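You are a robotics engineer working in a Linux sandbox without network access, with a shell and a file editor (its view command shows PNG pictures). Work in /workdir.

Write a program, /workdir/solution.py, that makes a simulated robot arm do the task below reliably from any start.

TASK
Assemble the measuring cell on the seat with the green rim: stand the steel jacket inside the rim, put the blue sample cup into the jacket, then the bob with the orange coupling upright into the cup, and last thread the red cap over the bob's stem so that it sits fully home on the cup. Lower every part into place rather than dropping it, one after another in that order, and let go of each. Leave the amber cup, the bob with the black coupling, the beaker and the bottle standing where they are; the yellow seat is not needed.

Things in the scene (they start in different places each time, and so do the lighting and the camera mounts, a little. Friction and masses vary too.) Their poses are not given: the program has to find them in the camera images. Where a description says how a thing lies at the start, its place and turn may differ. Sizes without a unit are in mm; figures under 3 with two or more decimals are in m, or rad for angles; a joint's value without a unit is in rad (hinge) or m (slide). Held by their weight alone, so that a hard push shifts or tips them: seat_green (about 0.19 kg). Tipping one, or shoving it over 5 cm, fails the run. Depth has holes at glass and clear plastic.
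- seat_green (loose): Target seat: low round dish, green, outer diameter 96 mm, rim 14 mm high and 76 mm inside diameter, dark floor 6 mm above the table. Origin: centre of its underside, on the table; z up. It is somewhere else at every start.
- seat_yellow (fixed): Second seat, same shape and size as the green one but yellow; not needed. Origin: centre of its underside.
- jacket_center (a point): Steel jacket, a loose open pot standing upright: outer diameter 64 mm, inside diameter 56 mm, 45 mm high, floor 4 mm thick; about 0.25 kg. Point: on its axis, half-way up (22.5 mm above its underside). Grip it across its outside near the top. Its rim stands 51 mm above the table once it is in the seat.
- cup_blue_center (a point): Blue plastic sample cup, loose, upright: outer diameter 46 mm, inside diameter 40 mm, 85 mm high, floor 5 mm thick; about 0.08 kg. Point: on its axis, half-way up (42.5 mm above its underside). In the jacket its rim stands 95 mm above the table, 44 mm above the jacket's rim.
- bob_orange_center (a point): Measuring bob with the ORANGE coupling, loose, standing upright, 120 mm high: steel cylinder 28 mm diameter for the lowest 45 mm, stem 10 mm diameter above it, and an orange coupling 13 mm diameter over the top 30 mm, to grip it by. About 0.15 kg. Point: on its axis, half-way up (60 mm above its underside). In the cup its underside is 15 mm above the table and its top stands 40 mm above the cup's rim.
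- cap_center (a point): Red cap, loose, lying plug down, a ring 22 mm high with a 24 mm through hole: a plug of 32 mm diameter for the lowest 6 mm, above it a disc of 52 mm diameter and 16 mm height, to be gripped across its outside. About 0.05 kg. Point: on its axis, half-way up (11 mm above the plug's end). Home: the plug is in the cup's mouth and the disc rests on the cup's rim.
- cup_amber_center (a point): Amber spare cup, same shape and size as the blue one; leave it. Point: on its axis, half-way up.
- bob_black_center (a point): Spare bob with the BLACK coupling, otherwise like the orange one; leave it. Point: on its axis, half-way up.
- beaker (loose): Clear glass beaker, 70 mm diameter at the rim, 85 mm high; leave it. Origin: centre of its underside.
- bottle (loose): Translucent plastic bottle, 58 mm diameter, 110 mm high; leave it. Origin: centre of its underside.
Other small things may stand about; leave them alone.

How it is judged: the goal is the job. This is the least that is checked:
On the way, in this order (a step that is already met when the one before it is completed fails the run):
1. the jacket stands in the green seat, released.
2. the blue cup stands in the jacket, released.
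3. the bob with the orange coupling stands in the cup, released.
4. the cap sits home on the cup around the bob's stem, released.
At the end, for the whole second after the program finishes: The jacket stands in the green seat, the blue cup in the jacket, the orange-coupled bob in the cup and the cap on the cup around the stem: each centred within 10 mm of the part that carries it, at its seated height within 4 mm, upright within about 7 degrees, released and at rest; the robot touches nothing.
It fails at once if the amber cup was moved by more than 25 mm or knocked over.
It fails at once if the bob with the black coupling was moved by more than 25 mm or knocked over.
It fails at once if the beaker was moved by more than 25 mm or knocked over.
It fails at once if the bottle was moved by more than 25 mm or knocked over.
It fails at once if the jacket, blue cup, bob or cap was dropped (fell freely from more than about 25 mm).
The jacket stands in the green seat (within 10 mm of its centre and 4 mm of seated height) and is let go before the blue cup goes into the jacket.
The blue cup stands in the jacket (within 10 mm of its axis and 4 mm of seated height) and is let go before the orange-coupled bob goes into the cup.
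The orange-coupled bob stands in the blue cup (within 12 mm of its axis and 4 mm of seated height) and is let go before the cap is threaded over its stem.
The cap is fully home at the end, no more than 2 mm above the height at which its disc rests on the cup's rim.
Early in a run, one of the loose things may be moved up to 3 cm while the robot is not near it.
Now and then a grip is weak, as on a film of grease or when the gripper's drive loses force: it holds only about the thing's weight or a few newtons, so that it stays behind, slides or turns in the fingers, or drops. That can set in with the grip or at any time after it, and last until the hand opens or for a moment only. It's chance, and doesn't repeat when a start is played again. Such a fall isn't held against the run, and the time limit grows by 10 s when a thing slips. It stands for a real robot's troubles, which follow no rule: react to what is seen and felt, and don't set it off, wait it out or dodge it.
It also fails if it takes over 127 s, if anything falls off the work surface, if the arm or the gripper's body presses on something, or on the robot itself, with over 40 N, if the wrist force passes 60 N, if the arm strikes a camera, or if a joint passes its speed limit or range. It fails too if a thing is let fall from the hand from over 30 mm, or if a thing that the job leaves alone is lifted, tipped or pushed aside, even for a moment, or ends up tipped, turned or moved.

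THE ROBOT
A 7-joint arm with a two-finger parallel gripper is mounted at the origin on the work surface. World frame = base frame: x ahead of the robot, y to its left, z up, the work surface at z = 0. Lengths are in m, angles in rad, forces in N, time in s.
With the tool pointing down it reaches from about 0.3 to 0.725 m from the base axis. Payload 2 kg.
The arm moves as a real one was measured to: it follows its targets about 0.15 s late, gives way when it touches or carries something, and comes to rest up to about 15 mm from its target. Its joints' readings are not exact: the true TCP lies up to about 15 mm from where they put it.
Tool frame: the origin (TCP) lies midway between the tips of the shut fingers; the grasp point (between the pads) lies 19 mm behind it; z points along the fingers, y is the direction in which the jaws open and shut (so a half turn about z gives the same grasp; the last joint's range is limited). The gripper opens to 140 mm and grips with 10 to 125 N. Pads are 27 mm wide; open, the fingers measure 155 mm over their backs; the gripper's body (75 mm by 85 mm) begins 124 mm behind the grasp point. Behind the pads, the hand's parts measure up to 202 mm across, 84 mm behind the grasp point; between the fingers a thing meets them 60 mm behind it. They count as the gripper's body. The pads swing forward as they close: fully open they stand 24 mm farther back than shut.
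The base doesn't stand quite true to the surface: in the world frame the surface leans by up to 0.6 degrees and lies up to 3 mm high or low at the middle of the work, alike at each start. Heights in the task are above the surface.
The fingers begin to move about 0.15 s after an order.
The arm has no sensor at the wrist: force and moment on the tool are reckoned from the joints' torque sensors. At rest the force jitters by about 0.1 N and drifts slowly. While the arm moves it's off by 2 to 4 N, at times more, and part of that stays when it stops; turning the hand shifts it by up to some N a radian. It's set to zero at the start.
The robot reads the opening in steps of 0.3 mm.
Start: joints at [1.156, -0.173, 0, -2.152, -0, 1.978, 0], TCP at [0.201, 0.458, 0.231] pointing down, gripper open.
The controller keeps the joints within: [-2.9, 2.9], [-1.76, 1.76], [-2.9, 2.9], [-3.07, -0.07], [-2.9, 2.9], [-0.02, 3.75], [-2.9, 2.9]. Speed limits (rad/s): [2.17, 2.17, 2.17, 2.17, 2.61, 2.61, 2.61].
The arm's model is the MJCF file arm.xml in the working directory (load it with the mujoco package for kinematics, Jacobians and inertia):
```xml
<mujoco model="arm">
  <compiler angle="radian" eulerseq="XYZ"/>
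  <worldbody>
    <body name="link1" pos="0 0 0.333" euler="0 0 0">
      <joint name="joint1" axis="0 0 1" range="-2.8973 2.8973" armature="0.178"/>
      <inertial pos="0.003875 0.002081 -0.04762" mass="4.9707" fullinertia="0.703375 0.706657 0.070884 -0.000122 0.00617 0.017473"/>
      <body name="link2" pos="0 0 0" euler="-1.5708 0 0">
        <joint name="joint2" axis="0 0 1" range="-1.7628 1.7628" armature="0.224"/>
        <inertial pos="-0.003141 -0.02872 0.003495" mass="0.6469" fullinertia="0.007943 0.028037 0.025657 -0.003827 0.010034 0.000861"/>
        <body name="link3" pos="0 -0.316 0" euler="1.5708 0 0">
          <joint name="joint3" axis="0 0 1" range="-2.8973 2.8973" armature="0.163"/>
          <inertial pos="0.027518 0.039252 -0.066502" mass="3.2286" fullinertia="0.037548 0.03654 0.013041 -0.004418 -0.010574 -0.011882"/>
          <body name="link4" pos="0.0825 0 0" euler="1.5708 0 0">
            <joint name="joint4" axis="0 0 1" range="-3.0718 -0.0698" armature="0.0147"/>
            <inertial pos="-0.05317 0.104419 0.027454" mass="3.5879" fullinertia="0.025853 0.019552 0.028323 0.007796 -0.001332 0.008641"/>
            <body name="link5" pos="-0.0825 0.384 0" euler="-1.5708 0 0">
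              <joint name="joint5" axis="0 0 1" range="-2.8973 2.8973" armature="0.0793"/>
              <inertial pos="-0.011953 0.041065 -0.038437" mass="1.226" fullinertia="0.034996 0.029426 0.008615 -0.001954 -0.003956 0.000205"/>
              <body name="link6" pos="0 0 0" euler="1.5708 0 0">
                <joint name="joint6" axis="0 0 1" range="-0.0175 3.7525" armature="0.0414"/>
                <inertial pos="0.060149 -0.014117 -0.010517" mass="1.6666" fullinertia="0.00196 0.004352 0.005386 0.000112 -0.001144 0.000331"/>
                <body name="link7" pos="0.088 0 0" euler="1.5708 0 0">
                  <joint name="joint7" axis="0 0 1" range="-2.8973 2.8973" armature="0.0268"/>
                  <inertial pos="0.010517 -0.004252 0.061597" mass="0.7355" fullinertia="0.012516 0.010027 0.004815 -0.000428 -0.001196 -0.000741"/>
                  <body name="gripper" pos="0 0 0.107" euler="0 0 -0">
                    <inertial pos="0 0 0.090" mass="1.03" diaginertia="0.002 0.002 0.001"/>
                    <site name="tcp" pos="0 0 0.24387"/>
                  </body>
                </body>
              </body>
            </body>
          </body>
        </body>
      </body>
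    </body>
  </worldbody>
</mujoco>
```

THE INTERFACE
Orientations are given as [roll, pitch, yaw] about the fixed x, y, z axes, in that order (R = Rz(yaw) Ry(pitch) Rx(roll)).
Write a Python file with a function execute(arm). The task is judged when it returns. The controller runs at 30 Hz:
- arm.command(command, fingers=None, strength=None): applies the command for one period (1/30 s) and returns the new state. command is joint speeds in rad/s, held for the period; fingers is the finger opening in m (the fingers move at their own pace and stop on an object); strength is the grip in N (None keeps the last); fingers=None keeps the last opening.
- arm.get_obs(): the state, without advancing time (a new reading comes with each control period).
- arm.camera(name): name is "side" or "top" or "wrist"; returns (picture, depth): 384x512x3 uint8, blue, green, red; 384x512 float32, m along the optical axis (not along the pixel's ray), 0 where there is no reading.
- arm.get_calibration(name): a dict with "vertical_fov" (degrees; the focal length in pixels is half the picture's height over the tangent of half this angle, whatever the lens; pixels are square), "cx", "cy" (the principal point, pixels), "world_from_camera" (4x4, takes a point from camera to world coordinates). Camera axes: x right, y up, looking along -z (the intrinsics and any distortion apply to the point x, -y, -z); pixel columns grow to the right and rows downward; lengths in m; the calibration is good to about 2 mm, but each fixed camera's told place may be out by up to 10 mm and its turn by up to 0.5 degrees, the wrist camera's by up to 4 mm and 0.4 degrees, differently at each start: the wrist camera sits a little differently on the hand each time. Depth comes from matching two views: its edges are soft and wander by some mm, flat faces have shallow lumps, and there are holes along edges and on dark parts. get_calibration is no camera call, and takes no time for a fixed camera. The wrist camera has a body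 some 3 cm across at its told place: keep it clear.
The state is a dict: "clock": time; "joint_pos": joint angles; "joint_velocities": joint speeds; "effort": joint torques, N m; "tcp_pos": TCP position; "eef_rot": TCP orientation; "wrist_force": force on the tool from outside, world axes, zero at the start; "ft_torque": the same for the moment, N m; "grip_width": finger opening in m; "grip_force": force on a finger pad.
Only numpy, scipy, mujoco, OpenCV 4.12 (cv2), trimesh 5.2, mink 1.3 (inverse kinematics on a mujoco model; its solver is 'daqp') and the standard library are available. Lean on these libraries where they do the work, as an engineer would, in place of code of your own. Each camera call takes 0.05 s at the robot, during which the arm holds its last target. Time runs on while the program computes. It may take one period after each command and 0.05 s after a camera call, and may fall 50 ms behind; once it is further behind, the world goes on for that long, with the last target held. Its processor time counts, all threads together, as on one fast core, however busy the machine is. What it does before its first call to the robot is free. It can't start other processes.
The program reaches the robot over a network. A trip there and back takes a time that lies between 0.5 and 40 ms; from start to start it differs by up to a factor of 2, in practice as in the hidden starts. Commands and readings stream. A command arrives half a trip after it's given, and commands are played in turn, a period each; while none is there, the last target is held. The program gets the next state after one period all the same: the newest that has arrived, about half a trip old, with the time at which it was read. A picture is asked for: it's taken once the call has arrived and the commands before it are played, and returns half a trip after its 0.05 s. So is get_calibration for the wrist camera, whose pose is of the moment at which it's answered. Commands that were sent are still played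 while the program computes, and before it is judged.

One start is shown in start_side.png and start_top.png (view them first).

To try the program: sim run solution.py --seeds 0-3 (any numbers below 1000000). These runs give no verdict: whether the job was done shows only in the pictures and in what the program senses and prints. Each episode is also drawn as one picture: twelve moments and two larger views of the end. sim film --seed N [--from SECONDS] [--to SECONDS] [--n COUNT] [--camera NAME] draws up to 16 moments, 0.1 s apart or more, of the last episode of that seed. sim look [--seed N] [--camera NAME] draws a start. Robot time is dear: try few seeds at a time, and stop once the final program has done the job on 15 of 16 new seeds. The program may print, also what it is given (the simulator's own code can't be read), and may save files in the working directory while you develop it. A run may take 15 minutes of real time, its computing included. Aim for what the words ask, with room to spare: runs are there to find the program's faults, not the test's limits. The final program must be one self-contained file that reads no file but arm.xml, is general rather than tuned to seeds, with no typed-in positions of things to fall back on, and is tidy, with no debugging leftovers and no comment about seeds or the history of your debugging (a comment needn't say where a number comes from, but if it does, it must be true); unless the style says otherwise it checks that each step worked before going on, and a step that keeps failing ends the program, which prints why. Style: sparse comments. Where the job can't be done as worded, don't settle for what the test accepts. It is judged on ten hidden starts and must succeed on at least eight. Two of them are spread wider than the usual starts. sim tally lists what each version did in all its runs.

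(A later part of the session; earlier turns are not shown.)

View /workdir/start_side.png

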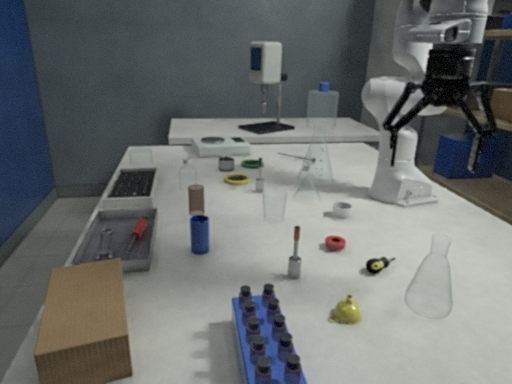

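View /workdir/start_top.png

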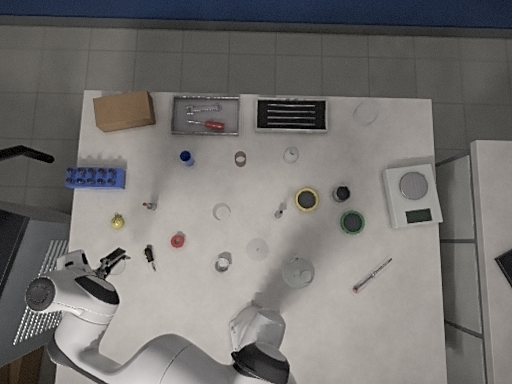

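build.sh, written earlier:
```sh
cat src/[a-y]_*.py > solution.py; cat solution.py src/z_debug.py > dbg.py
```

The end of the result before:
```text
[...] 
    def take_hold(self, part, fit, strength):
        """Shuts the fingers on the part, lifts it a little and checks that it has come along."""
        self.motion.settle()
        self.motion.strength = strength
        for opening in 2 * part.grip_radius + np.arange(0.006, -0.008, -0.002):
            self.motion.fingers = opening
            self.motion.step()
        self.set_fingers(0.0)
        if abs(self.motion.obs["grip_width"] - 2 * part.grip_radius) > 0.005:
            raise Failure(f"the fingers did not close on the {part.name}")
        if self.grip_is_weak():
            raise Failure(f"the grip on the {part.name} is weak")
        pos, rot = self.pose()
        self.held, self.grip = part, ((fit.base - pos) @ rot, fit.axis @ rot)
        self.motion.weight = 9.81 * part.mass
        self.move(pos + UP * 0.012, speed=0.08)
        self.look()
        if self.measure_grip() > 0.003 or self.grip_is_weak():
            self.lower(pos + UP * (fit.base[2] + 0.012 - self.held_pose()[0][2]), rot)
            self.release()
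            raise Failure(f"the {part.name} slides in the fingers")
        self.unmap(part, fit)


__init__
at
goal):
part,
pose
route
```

```bash
cd /workdir && sh build.sh; cat solution.py
```

```bash
cd /workdir && awk 'length>120 {print FILENAME": "FNR": "$0}' src/[a-d]*.py; cat rep.py; sim tally | tail -30
```

```text
"""Assembles the measuring cell: jacket, blue cup, orange bob and cap on the green seat."""
from collections import deque
from dataclasses import dataclass
from itertools import chain, product

import cv2
import mink
import mujoco
import numpy as np
from scipy import ndimage, sparse
from scipy.interpolate import CubicSpline
from scipy.spatial.transform import Rotation

DT = 1 / 30
UP = np.array([0.0, 0.0, 1.0])
FULL_OPENING = 0.14
PAD_WIDTH = 0.027
TABLE_GREY = 150

# The arm's impedance and joint friction, fitted to recorded free motion.
JOINT_K = np.diag([40.0, 30, 50, 25, 35, 25, 10])
JOINT_D = np.diag([4.0, 6, 5, 5, 3, 2, 1])
FLANGE_K = np.diag([750.0] * 3 + [15.0] * 3)
FLANGE_D = np.diag([37.0] * 3 + [2.0] * 3)
FRICTION = np.array([0.9, 1.5, 0.8, 0.68, 0.92, 0.85, 0.38])
TORQUE_BIAS = np.array([-0.27, -0.8, 0.0, 0.55, 0.09, 0.0, -0.05])
MAX_COMMAND = np.array([2.0] * 4 + [2.4] * 3)


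class Failure(Exception):
    """A step went wrong and may be tried again."""


class Abort(Exception):
    """The job cannot go on."""


def unit(v):
    return v / np.linalg.norm(v)


def wrap(a):
    return (a + np.pi) % (2 * np.pi) - np.pi


def bearing(p):
    return np.arctan2(p[1], p[0])


def turn_between(a, b):
    axis = np.cross(a, b)
    sine = np.linalg.norm(axis)
    axis = axis / sine if sine > 1e-9 else np.array([1.0, 0, 0])
    return Rotation.from_rotvec(axis * np.arctan2(sine, a @ b)).as_matrix()


def hand_down(yaw, normal=UP):
    c, s = np.cos(yaw), np.sin(yaw)
    return turn_between(UP, normal) @ np.array([[c, s, 0], [s, -c, 0], [0, 0, -1.0]])


def yaw_of(rot):
    level = turn_between(rot[:, 2], -UP) @ rot
    return bearing(level[:, 0])


def ease(s):
    s = np.clip(s, 0, 1)
    return s ** 3 * (10 - 15 * s + 6 * s * s)


def line(start, goal):
    """A straight path between two poses, as a function of 0..1."""
    turn = Rotation.from_matrix(goal[1] @ start[1].T).as_rotvec()
    return lambda s: (start[0] + s * (goal[0] - start[0]), Rotation.from_rotvec(s * turn).as_matrix() @ start[1])


def through(points, start_rot, goal_rot):
    """A path through evenly spaced points. The hand turns with the base, which keeps joint 7 in range."""
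    def split(pos, rot):
        yaw = yaw_of(rot)
        return np.r_[wrap(yaw - bearing(pos)), Rotation.from_matrix(hand_down(yaw).T @ rot).as_rotvec()]

    def pose(s):
        pos, turn = curve(s), a + s * (b - a)
        return pos, hand_down(bearing(pos) + turn[0]) @ Rotation.from_rotvec(turn[1:]).as_matrix()

    curve = CubicSpline(np.linspace(0, 1, len(points)), points)
    a, b = split(points[0], start_rot), split(points[-1], goal_rot)
    return pose


def arc(start, goal):
    """A path around the base between two poses."""
    radius, angle, z = np.linspace(*([np.hypot(*p[:2]), bearing(p), p[2]] for p in (start[0], goal[0])), 12).T
    return through(np.c_[radius * np.cos(angle), radius * np.sin(angle), z], start[1], goal[1])


def run_length(points):
    return np.r_[0, np.cumsum(np.linalg.norm(np.diff(points, axis=0), axis=1) + 1e-9)]


def smooth(points, width, step=0.005):
    """The polyline resampled evenly, with its corners rounded and its ends kept."""
    run = run_length(points)
    marks = np.linspace(0, run[-1], int(run[-1] / step) + 3)
    points = np.stack([np.interp(marks, run, column) for column in points.T], axis=1)
    pad = int(4 * width / step) + 1
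    padded = np.pad(points, ((pad, pad), (0, 0)), "reflect", reflect_type="odd")
    return ndimage.gaussian_filter1d(padded, width / step, axis=0)[pad:-pad]


class Motion:
    """Follows tool poses, making up for the arm's lag, friction and load."""

    def __init__(self, arm):
        self.model = mujoco.MjModel.from_xml_path("arm.xml")
        self.data = mujoco.MjData(self.model)
        self.config, self.trial = mink.Configuration(self.model), mink.Configuration(self.model)
        self.reach = mink.FrameTask("tcp", "site", 1.0, 0.5, lm_damping=1e-3)
        self.elbow = mink.PostureTask(self.model, np.array([0, 0, 0.03, 0, 0, 0, 0]))
        self.elbow.set_target(np.zeros(7))
        self.limits = [mink.ConfigurationLimit(self.model, min_distance_from_limits=0.08)]
        self.arm = arm
        self.obs = arm.get_obs()
        self.target = self.obs["joint_pos"].copy()
        self.config.update(self.target)
        self.refs = deque([self.target.copy()] * 5, maxlen=5)
        self.pos, self.rot = self.tool()
        self.integral = np.zeros(7)
        self.weight = 0.0
        self.compliant = False
        self.lag = np.zeros(3)
        self.fingers = self.strength = None

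    def tool(self):
        return self.obs["tcp_pos"].copy(), Rotation.from_euler("xyz", self.obs["eef_rot"]).as_matrix()

    def solve(self, config, pos, rot, rounds):
        self.reach.set_target(mink.SE3.from_rotation_and_translation(mink.SO3.from_matrix(rot), pos))
        for _ in range(rounds):
            step = mink.solve_ik(config, [self.reach, self.elbow], 1.0, "daqp", 1e-5, limits=self.limits)
            config.integrate_inplace(step, 1.0)
        return config.q.copy()

    def step(self, pos=None, rot=None):
        if pos is not None:
            self.pos, self.rot = pos, self.rot if rot is None else rot
            self.refs.append(self.solve(self.config, self.pos, self.rot, 2))
        else:
            self.refs.append(self.refs[-1])
        model, data, q = self.model, self.data, self.refs
        speed = (q[-1] - q[-3]) / (2 * DT)
        accel = np.clip((q[-1] - 2 * q[-2] + q[-3]) / DT ** 2, -6, 6)
        error = q[0] - self.obs["joint_pos"]

        data.qpos[:], data.qvel[:] = self.obs["joint_pos"], 0
        mujoco.mj_forward(model, data)
        flange, tip, inertial = np.zeros((6, 7)), np.zeros((3, 7)), np.zeros(7)
        mujoco.mj_jacBody(model, data, flange[:3], flange[3:], model.nbody - 1)
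        mujoco.mj_jacSite(model, data, tip, None, 0)
        mujoco.mj_mulM(model, data, inertial, accel)
        stiffness = JOINT_K + flange.T @ FLANGE_K @ flange
        damping = JOINT_D + flange.T @ FLANGE_D @ flange
        self.lag = tip @ error

        # When compliant, height error is left uncorrected, so that contact stops the hand gently.
        if self.compliant:
            error = error - np.linalg.pinv(np.vstack([tip, flange[3:]]))[:, 2] * self.lag[2]
        if np.abs(speed).max() < 0.6:
            self.integral += DT * (2.0 * stiffness @ error - 0.3 * self.integral)
            self.integral = np.clip(self.integral, -1.5 * FRICTION, 1.5 * FRICTION)
        torque = (0.3 * stiffness @ error + damping @ speed + inertial + TORQUE_BIAS + self.integral + self.weight * tip[2]
                  + 0.85 * FRICTION * np.tanh(speed / 0.015 + error / 0.0012))
        goal = q[-2] + np.linalg.solve(stiffness, torque)
        command = (goal - self.target) / DT
        command /= max(1.0, np.max(np.abs(command) / MAX_COMMAND))
        self.target += command * DT
        self.obs = self.arm.command(command, fingers=self.fingers, strength=self.strength)

    def wait(self, seconds):
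        for _ in range(round(seconds / DT)):
            self.step()

    def settle(self, tolerance=0.0015, longest=0.8):
        self.wait(0.15)
        for _ in range(round(longest / DT)):
            if np.linalg.norm(self.lag) < tolerance and np.abs(self.obs["joint_velocities"]).max() < 0.02:
                break
            self.step()

    def reaches(self, pos, rot, rounds=2):
        joints = self.solve(self.trial, pos, rot, rounds)
        return np.abs(self.reach.compute_error(self.trial)).max() < 0.003 and joints[5] > 0.7

    def schedule(self, path, speed, accel):
        """Progress along the path for each period, within the arm's limits. None if it is out of reach."""
        poses = [path(s) for s in np.linspace(0, 1, 9)]
        extent = run_length([np.r_[pos, 0.1 * rot.ravel()] for pos, rot in poses])[-1]
        knots, rows = np.linspace(0, 1, 6 + int(extent / 0.012)), []
        self.trial.update(self.refs[-1])
        for s in knots:
            pos, rot = path(s)
            if not self.reaches(pos, rot):
                return None
            rows.append(np.r_[pos, self.trial.q])
        s, ds = np.linspace(0, 1, 300, retstep=True)
        slope, bend = (CubicSpline(knots, rows)(s, order) for order in (1, 2))
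        tool_slope, tool_bend = (np.linalg.norm(d[:, :3], axis=1) + 1e-4 for d in (slope, bend))
        joint_slope, joint_bend = (np.abs(d[:, 3:] / MAX_COMMAND).max(axis=1) + 1e-4 for d in (slope, bend))
        rate = np.min([speed / tool_slope, 0.6 / joint_slope, np.sqrt(accel / tool_bend), np.sqrt(1.2 / joint_bend)], axis=0)
        gain = 2 * ds * np.minimum(accel / tool_slope, 1.7 / joint_slope)
        rate[[0, -1]] = 0
        for i, j in chain(zip(range(299), range(1, 300)), zip(range(299, 0, -1), range(298, -1, -1))):
            rate[j] = min(rate[j], (rate[i] ** 2 + gain[i]) ** 0.5)
        times = np.r_[0, np.cumsum(2 * ds / (rate[1:] + rate[:-1]))]
        return ndimage.uniform_filter1d(np.interp(np.arange(-2 * DT, times[-1] + 4 * DT, DT), times, s), 7, mode="nearest")


class View:
    """One RGB-D picture, its pose corrected so that the table it shows is level at z = 0."""

    def __init__(self, picture, depth, calibration, level=True):
        self.depth, self.valid = depth, depth > 0
        self.focal = depth.shape[0] / 2 / np.tan(np.radians(calibration["vertical_fov"]) / 2)
        self.centre = np.array([calibration["cx"], calibration["cy"]])
        pose = np.array(calibration["world_from_camera"])
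        self.rot, self.eye = pose[:3, :3] * [1, -1, -1], pose[:3, 3]
        cols, rows = ((np.arange(n) - c) / self.focal for n, c in zip(depth.shape[::-1], self.centre))
        local = cv2.merge([depth * np.float32(cols), depth * np.float32(rows)[:, None], depth])
        self.tilt, self.hand = np.eye(3), np.zeros(depth.shape, bool)
        if level:
            self.level(local[::6, ::6][self.valid[::6, ::6]] @ self.rot.T + self.eye)
        self.points = cv2.transform(local, np.c_[self.rot, self.eye])
        self.height = self.points[..., 2]
        table = picture[::6, ::6][(self.valid & (np.abs(self.height) < 0.004))[::6, ::6]]
        gain = TABLE_GREY / np.median(table, axis=0) if level else np.ones(3)
        self.picture = cv2.transform(picture, np.diag(gain))
        self.hsv = cv2.cvtColor(cv2.GaussianBlur(self.picture, (3, 3), 0.7), cv2.COLOR_BGR2HSV)

    def level(self, p):
        p = p[(np.abs(p[:, 2]) < 0.05) & (np.hypot(p[:, 0], p[:, 1]) < 0.95) & (p[:, 0] > 0)]
        if len(p) < 200:
            raise Failure("the table is not in view")
        a = np.c_[p[:, :2], np.ones(len(p))]
        plane = np.array([0, 0, np.percentile(p[:, 2], 40)])
        for band in (0.02, 0.012, 0.007, 0.004, 0.003, 0.0025):
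            near = np.abs(p[:, 2] - a @ plane) < band
            plane = np.linalg.lstsq(a[near], p[near, 2], rcond=None)[0]
        normal = unit(np.r_[-plane[:2], 1])
        self.tilt = turn_between(normal, UP)
        self.rot = self.tilt @ self.rot
        self.eye = np.r_[self.eye[:2], normal @ self.eye - plane[2] * normal[2]]

    def project(self, points):
        local = (points - self.eye) @ self.rot
        return local[..., :2] / np.maximum(local[..., 2:], 1e-3) * self.focal + self.centre, local[..., 2]

    def read(self, image, points):
        """The image's values where the points appear (0 outside it), and the points' depths."""
        pixels, ranges = self.project(points)
        u, v = np.round(pixels).astype(int).T
        rows, cols = image.shape
        inside = (u >= 0) & (u < cols) & (v >= 0) & (v < rows)
        return image[v * inside, u * inside] * inside, ranges


def fingertip_offset(view):
    """Where the open fingertips appear, less where they are, for a view posed in the tool frame."""
    p = view.points[view.valid]
    p = p[(p[:, 2] > -0.065) & (p[:, 2] < -0.01) & (np.abs(p[:, 0]) < 0.025) & (np.abs(np.abs(p[:, 1]) - 0.07) < 0.015)]
    found = []
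    for side in (p[p[:, 1] < 0], p[p[:, 1] > 0]):
        if len(side) < 100:
            raise Abort("the fingertips are not in the wrist camera's view")
        front = np.percentile(side[:, 0], 10)
        face = np.median(side[side[:, 0] > front + 0.005, 1])
        tip = np.percentile(side[np.abs(side[:, 1] - face) < 0.0007, 2], 99.5)
        found.append([front + PAD_WIDTH / 2, face, tip + setback(FULL_OPENING)])
    return np.mean(found, axis=0)


def setback(opening):
    """How far behind the TCP the fingertips stand at this opening."""
    return 0.0999 - np.sqrt(0.1 ** 2 - (opening / 2 - 0.005) ** 2)


def hand_boxes(opening):
    """The hand in the tool frame: rows of x range, range of |y|, and distance behind the TCP."""
    half, back = opening / 2, setback(opening)
    return np.array([(-0.014, 0.014, half, half + 0.008, back - 0.004),
                     (-0.02, 0.02, 0, half + 0.022, back + 0.048),
                     (-0.02, 0.02, 0, max(half + 0.036, 0.064), back + 0.062),
                     (-0.04, 0.04, 0, 0.064, 0.138),
                     (-0.1, 0.045, 0, 0.07, 0.2)])


def hand_points(opening):
    """Points that fill the hand and the wrist, in the tool frame."""
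    def spread(a, b):
        return np.linspace(a, b, int((b - a) / 0.02) + 2)

    boxes = [*hand_boxes(opening), (-0.09, 0.09, 0, 0.09, 0.31)]
    return np.array([(x, side * y, -z) for x0, x1, y0, y1, behind in boxes for x, y, side, z in
                     product(spread(x0, x1), spread(y0, y1), (1, -1), spread(behind + 0.004, behind + 0.055))])


class Obstacles:
    """The space that no picture has seen through. This includes glass, which gives no depth."""

    CELL = np.array([0.006, 0.006, 0.01])
    CORNER = np.array([0.0, -0.75, 0.012])
    LEVELS = CORNER[2] + np.arange(28) * CELL[2]

    def __init__(self):
        self.full = np.ones((145, 251, len(self.LEVELS)), bool)
        x, y = (np.indices(self.full.shape[:2]).T * self.CELL[:2] + self.CORNER[:2]).T
        self.xy = np.dstack([x, y])
        self.zone = (np.hypot(x, y) > 0.2) & (np.hypot(x, y) < 0.87)
        self.full[~self.zone] = False

    def voxels(self, grid):
        index = np.argwhere(grid)
        return index, index * self.CELL + self.CORNER

    def heights(self):
        count = self.full.shape[2] - self.full[..., ::-1].argmax(axis=2)
        return np.where(self.full.any(axis=2), self.CORNER[2] + (count - 0.3) * self.CELL[2], 0)

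    def carve(self, view, margin):
        beside = cv2.erode(np.where(view.valid, view.depth, np.float32(9)), np.ones((5, 5)))
        dark_hole = ~view.valid & (view.hsv[..., 2] < 0.35 * TABLE_GREY) & (beside < 9)
        depth = cv2.medianBlur(np.where(dark_hole, beside, view.depth), 3)
        depth = cv2.erode(depth, np.ones((2 * margin + 1,) * 2))
        index, points = self.voxels(self.full)
        seen, ranges = view.read(depth, points)
        self.full[tuple(index[seen > ranges + 0.004].T)] = False

    def drop_floaters(self):
        labels, count = ndimage.label(self.full)
< truncated lines 341-984 >
...           self.motion.step()
        self.set_fingers(0.0)
        if abs(self.motion.obs["grip_width"] - 2 * part.grip_radius) > 0.005:
            raise Failure(f"the fingers did not close on the {part.name}")
        if self.grip_is_weak():
            raise Failure(f"the grip on the {part.name} is weak")
        pos, rot = self.pose()
        self.held, self.grip = part, ((fit.base - pos) @ rot, fit.axis @ rot)
        self.motion.weight = 9.81 * part.mass
        self.move(pos + UP * 0.012, speed=0.08)
        self.look()
        if self.measure_grip() > 0.003 or self.grip_is_weak():
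            self.lower(pos + UP * (fit.base[2] + 0.012 - self.held_pose()[0][2]), rot)
            self.release()
            raise Failure(f"the {part.name} slides in the fingers")
        self.unmap(part, fit)

    def unmap(self, part, fit):
        """Takes the part out of the obstacles, but not the cell that it may be resting on."""
        bottom = min(fit.base[2], fit.at(part.top)[2]) - part.radius * np.hypot(*fit.axis[:2])
        for height in np.linspace(0, part.top, 6):
            self.obstacles.remove(fit.at(height), part.radius + 0.012, bottom + 0.004)
        for item in STACK[:STACK.index(part)]:
            self.obstacles.add(item, self.where[item].base)

    def grip_is_weak(self):
        return self.motion.obs["grip_force"] < 0.6 * self.motion.strength

    def free_places(self, shape):
        """Places on the table, nearest first, at which the shape touches nothing."""
        xy = self.obstacles.xy
        free = (self.obstacles.ceiling(shape) <= 0) & (np.abs(np.linalg.norm(xy, axis=2) - 0.54) < 0.15)
        xy = xy[free & (np.abs(xy[..., 1]) < 0.48)]
        if not len(xy):
            raise Abort("there is no free place on the table")
        return xy[np.linalg.norm(xy - self.pose()[0][:2], axis=1).argsort()]

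    def stand_at(self, place, yaw):
        part = self.held
        self.lower(*self.hand_pose_for(np.r_[place, 0], yaw))
        self.release()
        self.where[part] = Fit(np.r_[place, 0], UP)
        self.obstacles.add(part, self.where[part].base)
        self.withdraw(part.top + 0.04)

    def set_down(self):
        """Puts the held part on the table close by, to be gripped afresh."""
        part, (pos, rot) = self.held, self.pose()
        drop, yaw = self.grip[0][2], yaw_of(rot)
        place = self.free_places([(part.radius + 0.016, 0), (part.grip_radius + 0.032, -drop), (0.08, -drop - 0.05)])[0]
        if np.linalg.norm(place - pos[:2]) > 0.006:
            self.travel(*self.hand_pose_for(np.r_[place, part.top - drop], yaw), wary=False)
        self.move(*self.hand_pose_for(np.r_[place, min(self.pose()[0][2], part.top) - drop], yaw))
        self.stand_at(place, yaw)

    def release(self):
        part, self.held, self.motion.weight = self.held, None, 0.0
        opening = 2 * part.grip_radius + 0.02
        self.motion.compliant = True
        self.set_fingers(opening)
        self.motion.compliant = False
        if self.motion.obs["grip_width"] < opening - 0.004:
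            raise Abort(f"the fingers did not let go of the {part.name}")

    def refind(self, part, old):
        """The part's pose in the latest view, near where it was."""
        fit = None
        if abs(old.base[2]) < 0.003 and old.axis[2] > 0.998:
            fit = self.find(part, near=old.base)
        fit = fit or find_anyhow(self.view, part, old)
        if not fit:
            del self.where[part]
            raise Failure(f"the {part.name} is not where it was seen")
        self.where[part] = fit
        return fit

    def pick(self, part):
        opening = 2 * part.grip_radius + 0.026
        depth = part.grip_at - setback(2 * part.grip_radius)
        self.motion.fingers = opening
        fit = self.where[part]
        yaw = bearing(fit.base) + wrap(yaw_of(self.motion.rot) - bearing(self.motion.pos)) / 2
        yaw, _ = self.best_yaw(fit.at(depth), opening, part.radius, yaw)
        for _ in range(3):
            self.travel(fit.at(part.top + 0.05), hand_down(yaw))
            self.look_around()
            old, old_yaw, fit = fit, yaw, self.refind(part, fit)
            yaw, room = self.best_yaw(fit.at(depth), opening, part.radius, yaw)
            if np.linalg.norm(fit.base - old.base) < 0.01 and abs(wrap(yaw - old_yaw)) < 0.2:
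                break
        if room < 0.002:
            raise Failure(f"there is no room for the fingers around the {part.name}")
        if fit.axis[2] < 0.5:
            raise Failure(f"the {part.name} has fallen over")
        rot = hand_down(yaw, fit.axis)
        self.move(fit.at(part.top + 0.012), rot, 0.3)
        self.look()
        old, fit = fit, self.refind(part, fit)
        if np.linalg.norm(fit.base - old.base) > 0.009:
            raise Failure(f"the {part.name} has moved")
        if np.linalg.norm(np.cross(self.pose()[0] - fit.base, fit.axis)) > 0.003:
            self.move(fit.at(part.top + 0.01), rot)
        self.move(fit.at(depth), rot, 0.12, force_limit=12)
        self.take_hold(part, fit, part.strength)

    def stand_up(self, part):
        """Grips a part that lies on its side with the hand leaning, and leans the other way to stand it up."""
        def grasp(fit, lean, side):
            across = unit(np.cross(fit.axis, UP))
            ahead = Rotation.from_rotvec(-lean * across).apply(-UP)
            pos = fit.at(max(part.top - 0.016, 0.75 * part.top)) + 0.01 * ahead
            pos[2] = max(pos[2], 0.004 + PAD_WIDTH / 2 * np.sin(lean))
            return pos, np.c_[np.cross(side * across, ahead), side * across, ahead]

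        opening, fit = 2 * part.grip_radius + 0.026, self.where[part]
        hand, middle = hand_points(opening), fit.at(part.top / 2)
        # Look from beyond one end, to tell the ends apart.
        eyes = [middle[:2] + side * 0.16 * fit.axis[:2] for side in (1, -1)]
        eye = min(eyes, key=lambda xy: abs(np.linalg.norm(xy) - 0.5))
        self.motion.fingers = FULL_OPENING
        self.travel(np.r_[unit(eye) * np.clip(np.linalg.norm(eye) + 0.074, 0.4, 0.69), 0.2], hand_down(bearing(eye)))
        self.look_around()
        fit = self.refind(part, fit)
        self.set_fingers(opening)
        if abs(fit.axis[2]) > 0.5:
            raise Failure(f"the {part.name} is no longer on its side")
        self.unmap(part, fit)
        ceiling = self.obstacles.ceiling([(0.012, 0)])
        for lean, side in product(np.radians([45, 35, 25, 15, 5]), (1, -1)):
            pos, rot = grasp(fit, lean, side)
            back = pos - (part.radius + 0.022) * rot[:, 2]
            if (abs(wrap(yaw_of(rot) - bearing(pos))) < 2 and self.has_room([(pos, rot), (back, rot)], hand, ceiling)
                    and self.swing(back, rot, hand, ceiling)):
                break
        else:
            raise Abort(f"there is no room to grip the fallen {part.name}")
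        self.look()
        fit = self.refind(part, fit)
        pos, rot = grasp(fit, lean, side)
        self.move(pos - (part.radius + 0.02) * rot[:, 2], rot)
        self.move(pos, rot, 0.1, force_limit=12)
        self.take_hold(part, fit, 1.6 * part.strength)

        base, axis = self.grip
        rim = np.array([(x, y, z) for x, y in product((-0.8, 0.8), repeat=2) for z in (0, 0.5, 1)])
        hand_and_load = np.vstack([hand, base + rim * [part.radius, part.radius, part.top] @ turn_between(UP, axis).T])
        for place in self.free_places([(part.radius + 0.035, 0), (0.085, -part.grip_at - 0.05)])[:1200:30]:
            for yaw in bearing(place) + np.array([1.6, -1.6, 1.2, -1.2, 2, -2, 0.7, -0.7, 2.4, -2.4, 0]):
                pos, rot = self.hand_pose_for(np.r_[place, 0], yaw)
                if self.has_room([(pos, rot)], hand, ceiling) and self.swing(pos + UP * 0.02, rot, hand_and_load, ceiling):
                    self.look()
                    self.measure_grip()
                    self.move(*self.hand_pose_for(np.r_[place, 0.012], yaw))
                    self.stand_at(place, yaw)
                    self.look_around()
                    if self.swing(np.r_[place, 0.2], hand_down(bearing(place)), hand, ceiling):
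                        return
                    raise Abort("there is no room to straighten the hand")
        raise Abort(f"there is no room to stand the {part.name} up")

    def locate_carriers(self, part):
        for item in [CARRIER[part]] + [BOB] * (part is CAP):
            old = self.where[item]
            fit = self.find(item, item.seated, old.base, 0.05) or fit_part(self.view, item, old.base, UP, STANDING)
            if not fit.good:
                raise Failure(f"cannot see the {item.name}")
            self.where[item] = fit

    def target(self, part):
        centre = self.where[CARRIER[part]].base
        if part is CAP:
            centre = centre + 0.4 * (self.where[BOB].at(BOB.top) - centre)
        return centre[:2]

    def is_over_cell(self):
        pos, rot = self.pose()
        return self.cell_yaw is not None and np.linalg.norm((pos + rot @ self.grip[0])[:2] - self.target(self.held)) < 0.004

    def place(self, part):
        def over_target(height):
            return self.hand_pose_for(np.r_[self.target(part), height], yaw)

        def cell_yaw(liked):
            tcp = np.r_[self.target(part), part.seated + self.grip[0][2]]
            return self.best_yaw(tcp, 2 * part.grip_radius + 0.02, SEAT.radius, liked)

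        entry, carrier = stack_top(part), CARRIER[part]
        yaw, room = cell_yaw(bearing(self.target(part)) if self.cell_yaw is None else self.cell_yaw)
        if self.cell_yaw is None or abs(wrap(yaw - self.cell_yaw)) > 0.01:
            # Stop past the cell to measure it, so that the part does not hide it from the camera.
            pos, rot = over_target(entry + 0.035)
            self.travel(pos + np.clip(0.74 - np.hypot(*pos[:2]), 0.015, 0.035) * rot[:, 0], rot)
            self.look()
            self.measure_grip()
            self.locate_carriers(part)
            yaw, room = cell_yaw(yaw)
        if room < 0.002:
            raise Failure("there is no room for the fingers at the seat")
        self.cell_yaw = yaw
        if not self.is_over_cell():
            self.travel(*over_target(entry + 0.02))
        self.move(*over_target(entry + 0.018))
        self.look()
        self.measure_grip()
        fit = fit_part(self.view, carrier, self.where[carrier].base, UP, STANDING)
        shift = np.linalg.norm(fit.base - self.where[carrier].base)
        if not fit.good or shift > 0.005:
            self.cell_yaw = None
            raise Failure(f"the {carrier.name} is not where it was seen")
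        if part is not CAP:
            self.where[carrier] = fit
        self.move(*over_target(entry + 0.008))
        self.motion.settle(0.001, 0.4)

        self.lower(*over_target(part.seated))
        self.look(settle=False)
        self.measure_grip()
        short = self.held_pose()[0][2] - part.seated
        if short > 0.0025:
            self.withdraw(self.pose()[0][2] + max(entry + 0.02 - self.held_pose()[0][2], 0.01))
            self.cell_yaw = None
            raise Failure(f"the {part.name} stopped {short * 1000:.0f} mm above its place")
        self.release()

    def inspect(self, part):
        """Whether the part sits in its place. Also measures the cell for the next part."""
        pos = np.r_[self.target(part), max(stack_top(part), part.seated + part.top) + 0.04]
        yaw = bearing(pos) if self.cell_yaw is None else self.cell_yaw
        self.withdraw(pos[2])
        if np.linalg.norm(self.pose()[0] - pos) > 0.02 or self.motion.rot[2, 2] > -0.99:
            self.travel(pos, hand_down(yaw))
        self.look_around()
        fit = self.find(part, part.seated, pos, 0.015)
        if not fit:
            return False
        fit = fit_part(self.view, part, fit.base, UP, (0.002, 0.004, 0.03))
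        seated = (fit.good and np.linalg.norm((fit.base - self.where[CARRIER[part]].base)[:2]) < 0.008
                  and abs(fit.base[2] - part.seated) < (0.0015 if part is CAP else 0.003) and fit.axis[2] > np.cos(0.07))
        if seated:
            self.where[part], self.cell_yaw = fit, yaw
            self.obstacles.add(part, fit.base)
            cup = fit_part(self.view, CUP, self.where[CUP].base, UP, STANDING) if part is BOB else None
            if cup and cup.good:
                self.where[CUP] = cup
        else:
            self.cell_yaw = None
        return seated

    def recover(self, part):
        """Leaves the hand either clear and empty, or holding the part firmly."""
        if self.gripping() and self.grip_is_weak() and self.is_over_cell():
            return
        try:
            if self.gripping() and not self.grip_is_weak():
                self.look()
                self.measure_grip()
                self.look()
                depth = part.top - self.grip[0][2]
                if self.measure_grip() < 0.0015 and depth > 0.4 * (part.top - part.grip_at) and self.grip[1][2] < -0.96:
                    return
        except Failure as reason:
            print(f"Then {reason}.")
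        try:
            if self.gripping():
                self.set_down()
        except Failure as reason:
            if self.gripping():
                raise Abort(f"cannot put the {part.name} down: {reason}")
        if self.held:
            self.where.pop(part, None)
            self.cell_yaw = None
        self.held, self.motion.weight = None, 0.0
        self.set_fingers(2 * part.grip_radius + 0.026)

    def assemble(self, part):
        for _ in range(ATTEMPTS):
            try:
                if not self.held:
                    if part not in self.where:
                        self.search(part)
                    home = np.r_[self.target(part), part.seated]
                    if np.linalg.norm(self.where[part].base - home) < 0.015 and self.inspect(part):
                        return
                    if self.where[part].axis[2] < -0.5:
                        raise Abort(f"the {part.name} has landed upside down")
                    if self.where[part].axis[2] < 0.5:
                        self.stand_up(part)
                    self.pick(part)
                self.place(part)
                if self.inspect(part):
                    return
                del self.where[part]
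                raise Failure(f"the {part.name} is not seated")
            except Failure as reason:
                print(f"Trying again: {reason}.")
                self.recover(part)
        raise Abort(f"the {part.name} could not be put in place in {ATTEMPTS} attempts")

    def run(self):
        self.look_from_outside()
        self.look_around()
        self.survey()
        self.look_from_outside()
        for part in STACK[1:]:
            self.assemble(part)


def execute(arm):
    cv2.setNumThreads(1)
    try:
        Assembler(arm).run()
        print("The cell is assembled.")
    except (Abort, Failure) as reason:
        print(f"Stopped: {reason}.")
```

```text
src/a_motion.py: 173:         torque = (0.3 * stiffness @ error + damping @ speed + inertial + TORQUE_BIAS + self.integral + self.weight * tip[2]
src/a_motion.py: 211:         rate = np.min([speed / tool_slope, 0.6 / joint_slope, np.sqrt(accel / tool_bend), np.sqrt(1.2 / joint_bend)], axis=0)
src/a_motion.py: 217:         return ndimage.uniform_filter1d(np.interp(np.arange(-2 * DT, times[-1] + 4 * DT, DT), times, s), 7, mode="nearest")
src/b_view.py: 193:         graph = sparse.csr_matrix(((cost[a] + cost[b]) * np.linalg.norm(xy[a] - xy[b], axis=1), (a, b)), (cost.size,) * 2)
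src/c_parts.py: 35:             best = np.minimum(best, np.minimum(wall, (z - (top if eye[2] > top else bottom)) ** 2 + (rho - np.clip(rho, inner, outer)) ** 2))
src/d_task.py: 423:                 if self.has_room([(pos, rot)], hand, ceiling) and self.swing(pos + UP * 0.02, rot, hand_and_load, ceiling):
src/d_task.py: 450:         return self.cell_yaw is not None and np.linalg.norm((pos + rot @ self.grip[0])[:2] - self.target(self.held)) < 0.004
src/d_task.py: 511:                   and abs(fit.base[2] - part.seated) < (0.0015 if part is CAP else 0.003) and fit.axis[2] > np.cos(0.07))
def rep(f,a,b):
    f='src/'+f;s=open(f).read();assert s.count(a)==1,(f,a,s.count(a));open(f,'w').write(s.replace(a,b))
def cut(f,a,b,new):
    f='src/'+f;s=open(f).read();i=s.index(a);j=s.index(b,i) if b else len(s);open(f,'w').write(s[:i]+new+s[j:])
version 1, probe0.py: 1 runs, on seeds 0; peak wrist force 0 N, highest fall 0 mm, largest shift of a thing to be left alone 0 mm
version 2, probe1.py: 1 runs, on seeds 0; peak wrist force 2 N, highest fall 0 mm, largest shift of a thing to be left alone 0 mm
version 3, probe2.py: 1 runs, on seeds 1; peak wrist force 4 N, highest fall 0 mm, largest shift of a thing to be left alone 0 mm
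version 4, probe3.py: 5 runs, on seeds 1-5; peak wrist force 4 N, highest fall 0 mm, largest shift of a thing to be left alone 0 mm
version 5, dbg.py: 1 runs, on seeds 0; peak wrist force 10 N, highest fall 0 mm, largest shift of a thing to be left alone 0 mm
version 6, dbg.py: 6 runs, on seeds 1-6; peak wrist force 11 N, highest fall 0 mm, largest shift of a thing to be left alone 0 mm
version 7, dbg.py: 4 runs, on seeds 7-10; peak wrist force 8 N, highest fall 0 mm, largest shift of a thing to be left alone 0 mm
version 8, inj.py: 3 runs, on seeds 7-9; peak wrist force 5 N, highest fall 234 mm, largest shift of a thing to be left alone 3 mm
version 9, inj.py: 3 runs, on seeds 7-9; peak wrist force 5 N, highest fall 74 mm, largest shift of a thing to be left alone 3 mm
version 10, inj.py: 2 runs, on seeds 10-11; peak wrist force 5 N, highest fall 34 mm, largest shift of a thing to be left alone 0 mm
version 11, inj.py: 2 runs, on seeds 7-8; peak wrist force 6 N, highest fall 64 mm, largest shift of a thing to be left alone 0 mm
version 12, dbg.py: 8 runs, on seeds 100-107; peak wrist force 6 N, highest fall 0 mm, largest shift of a thing to be left alone 0 mm
The program as it stands hasn't run.
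```

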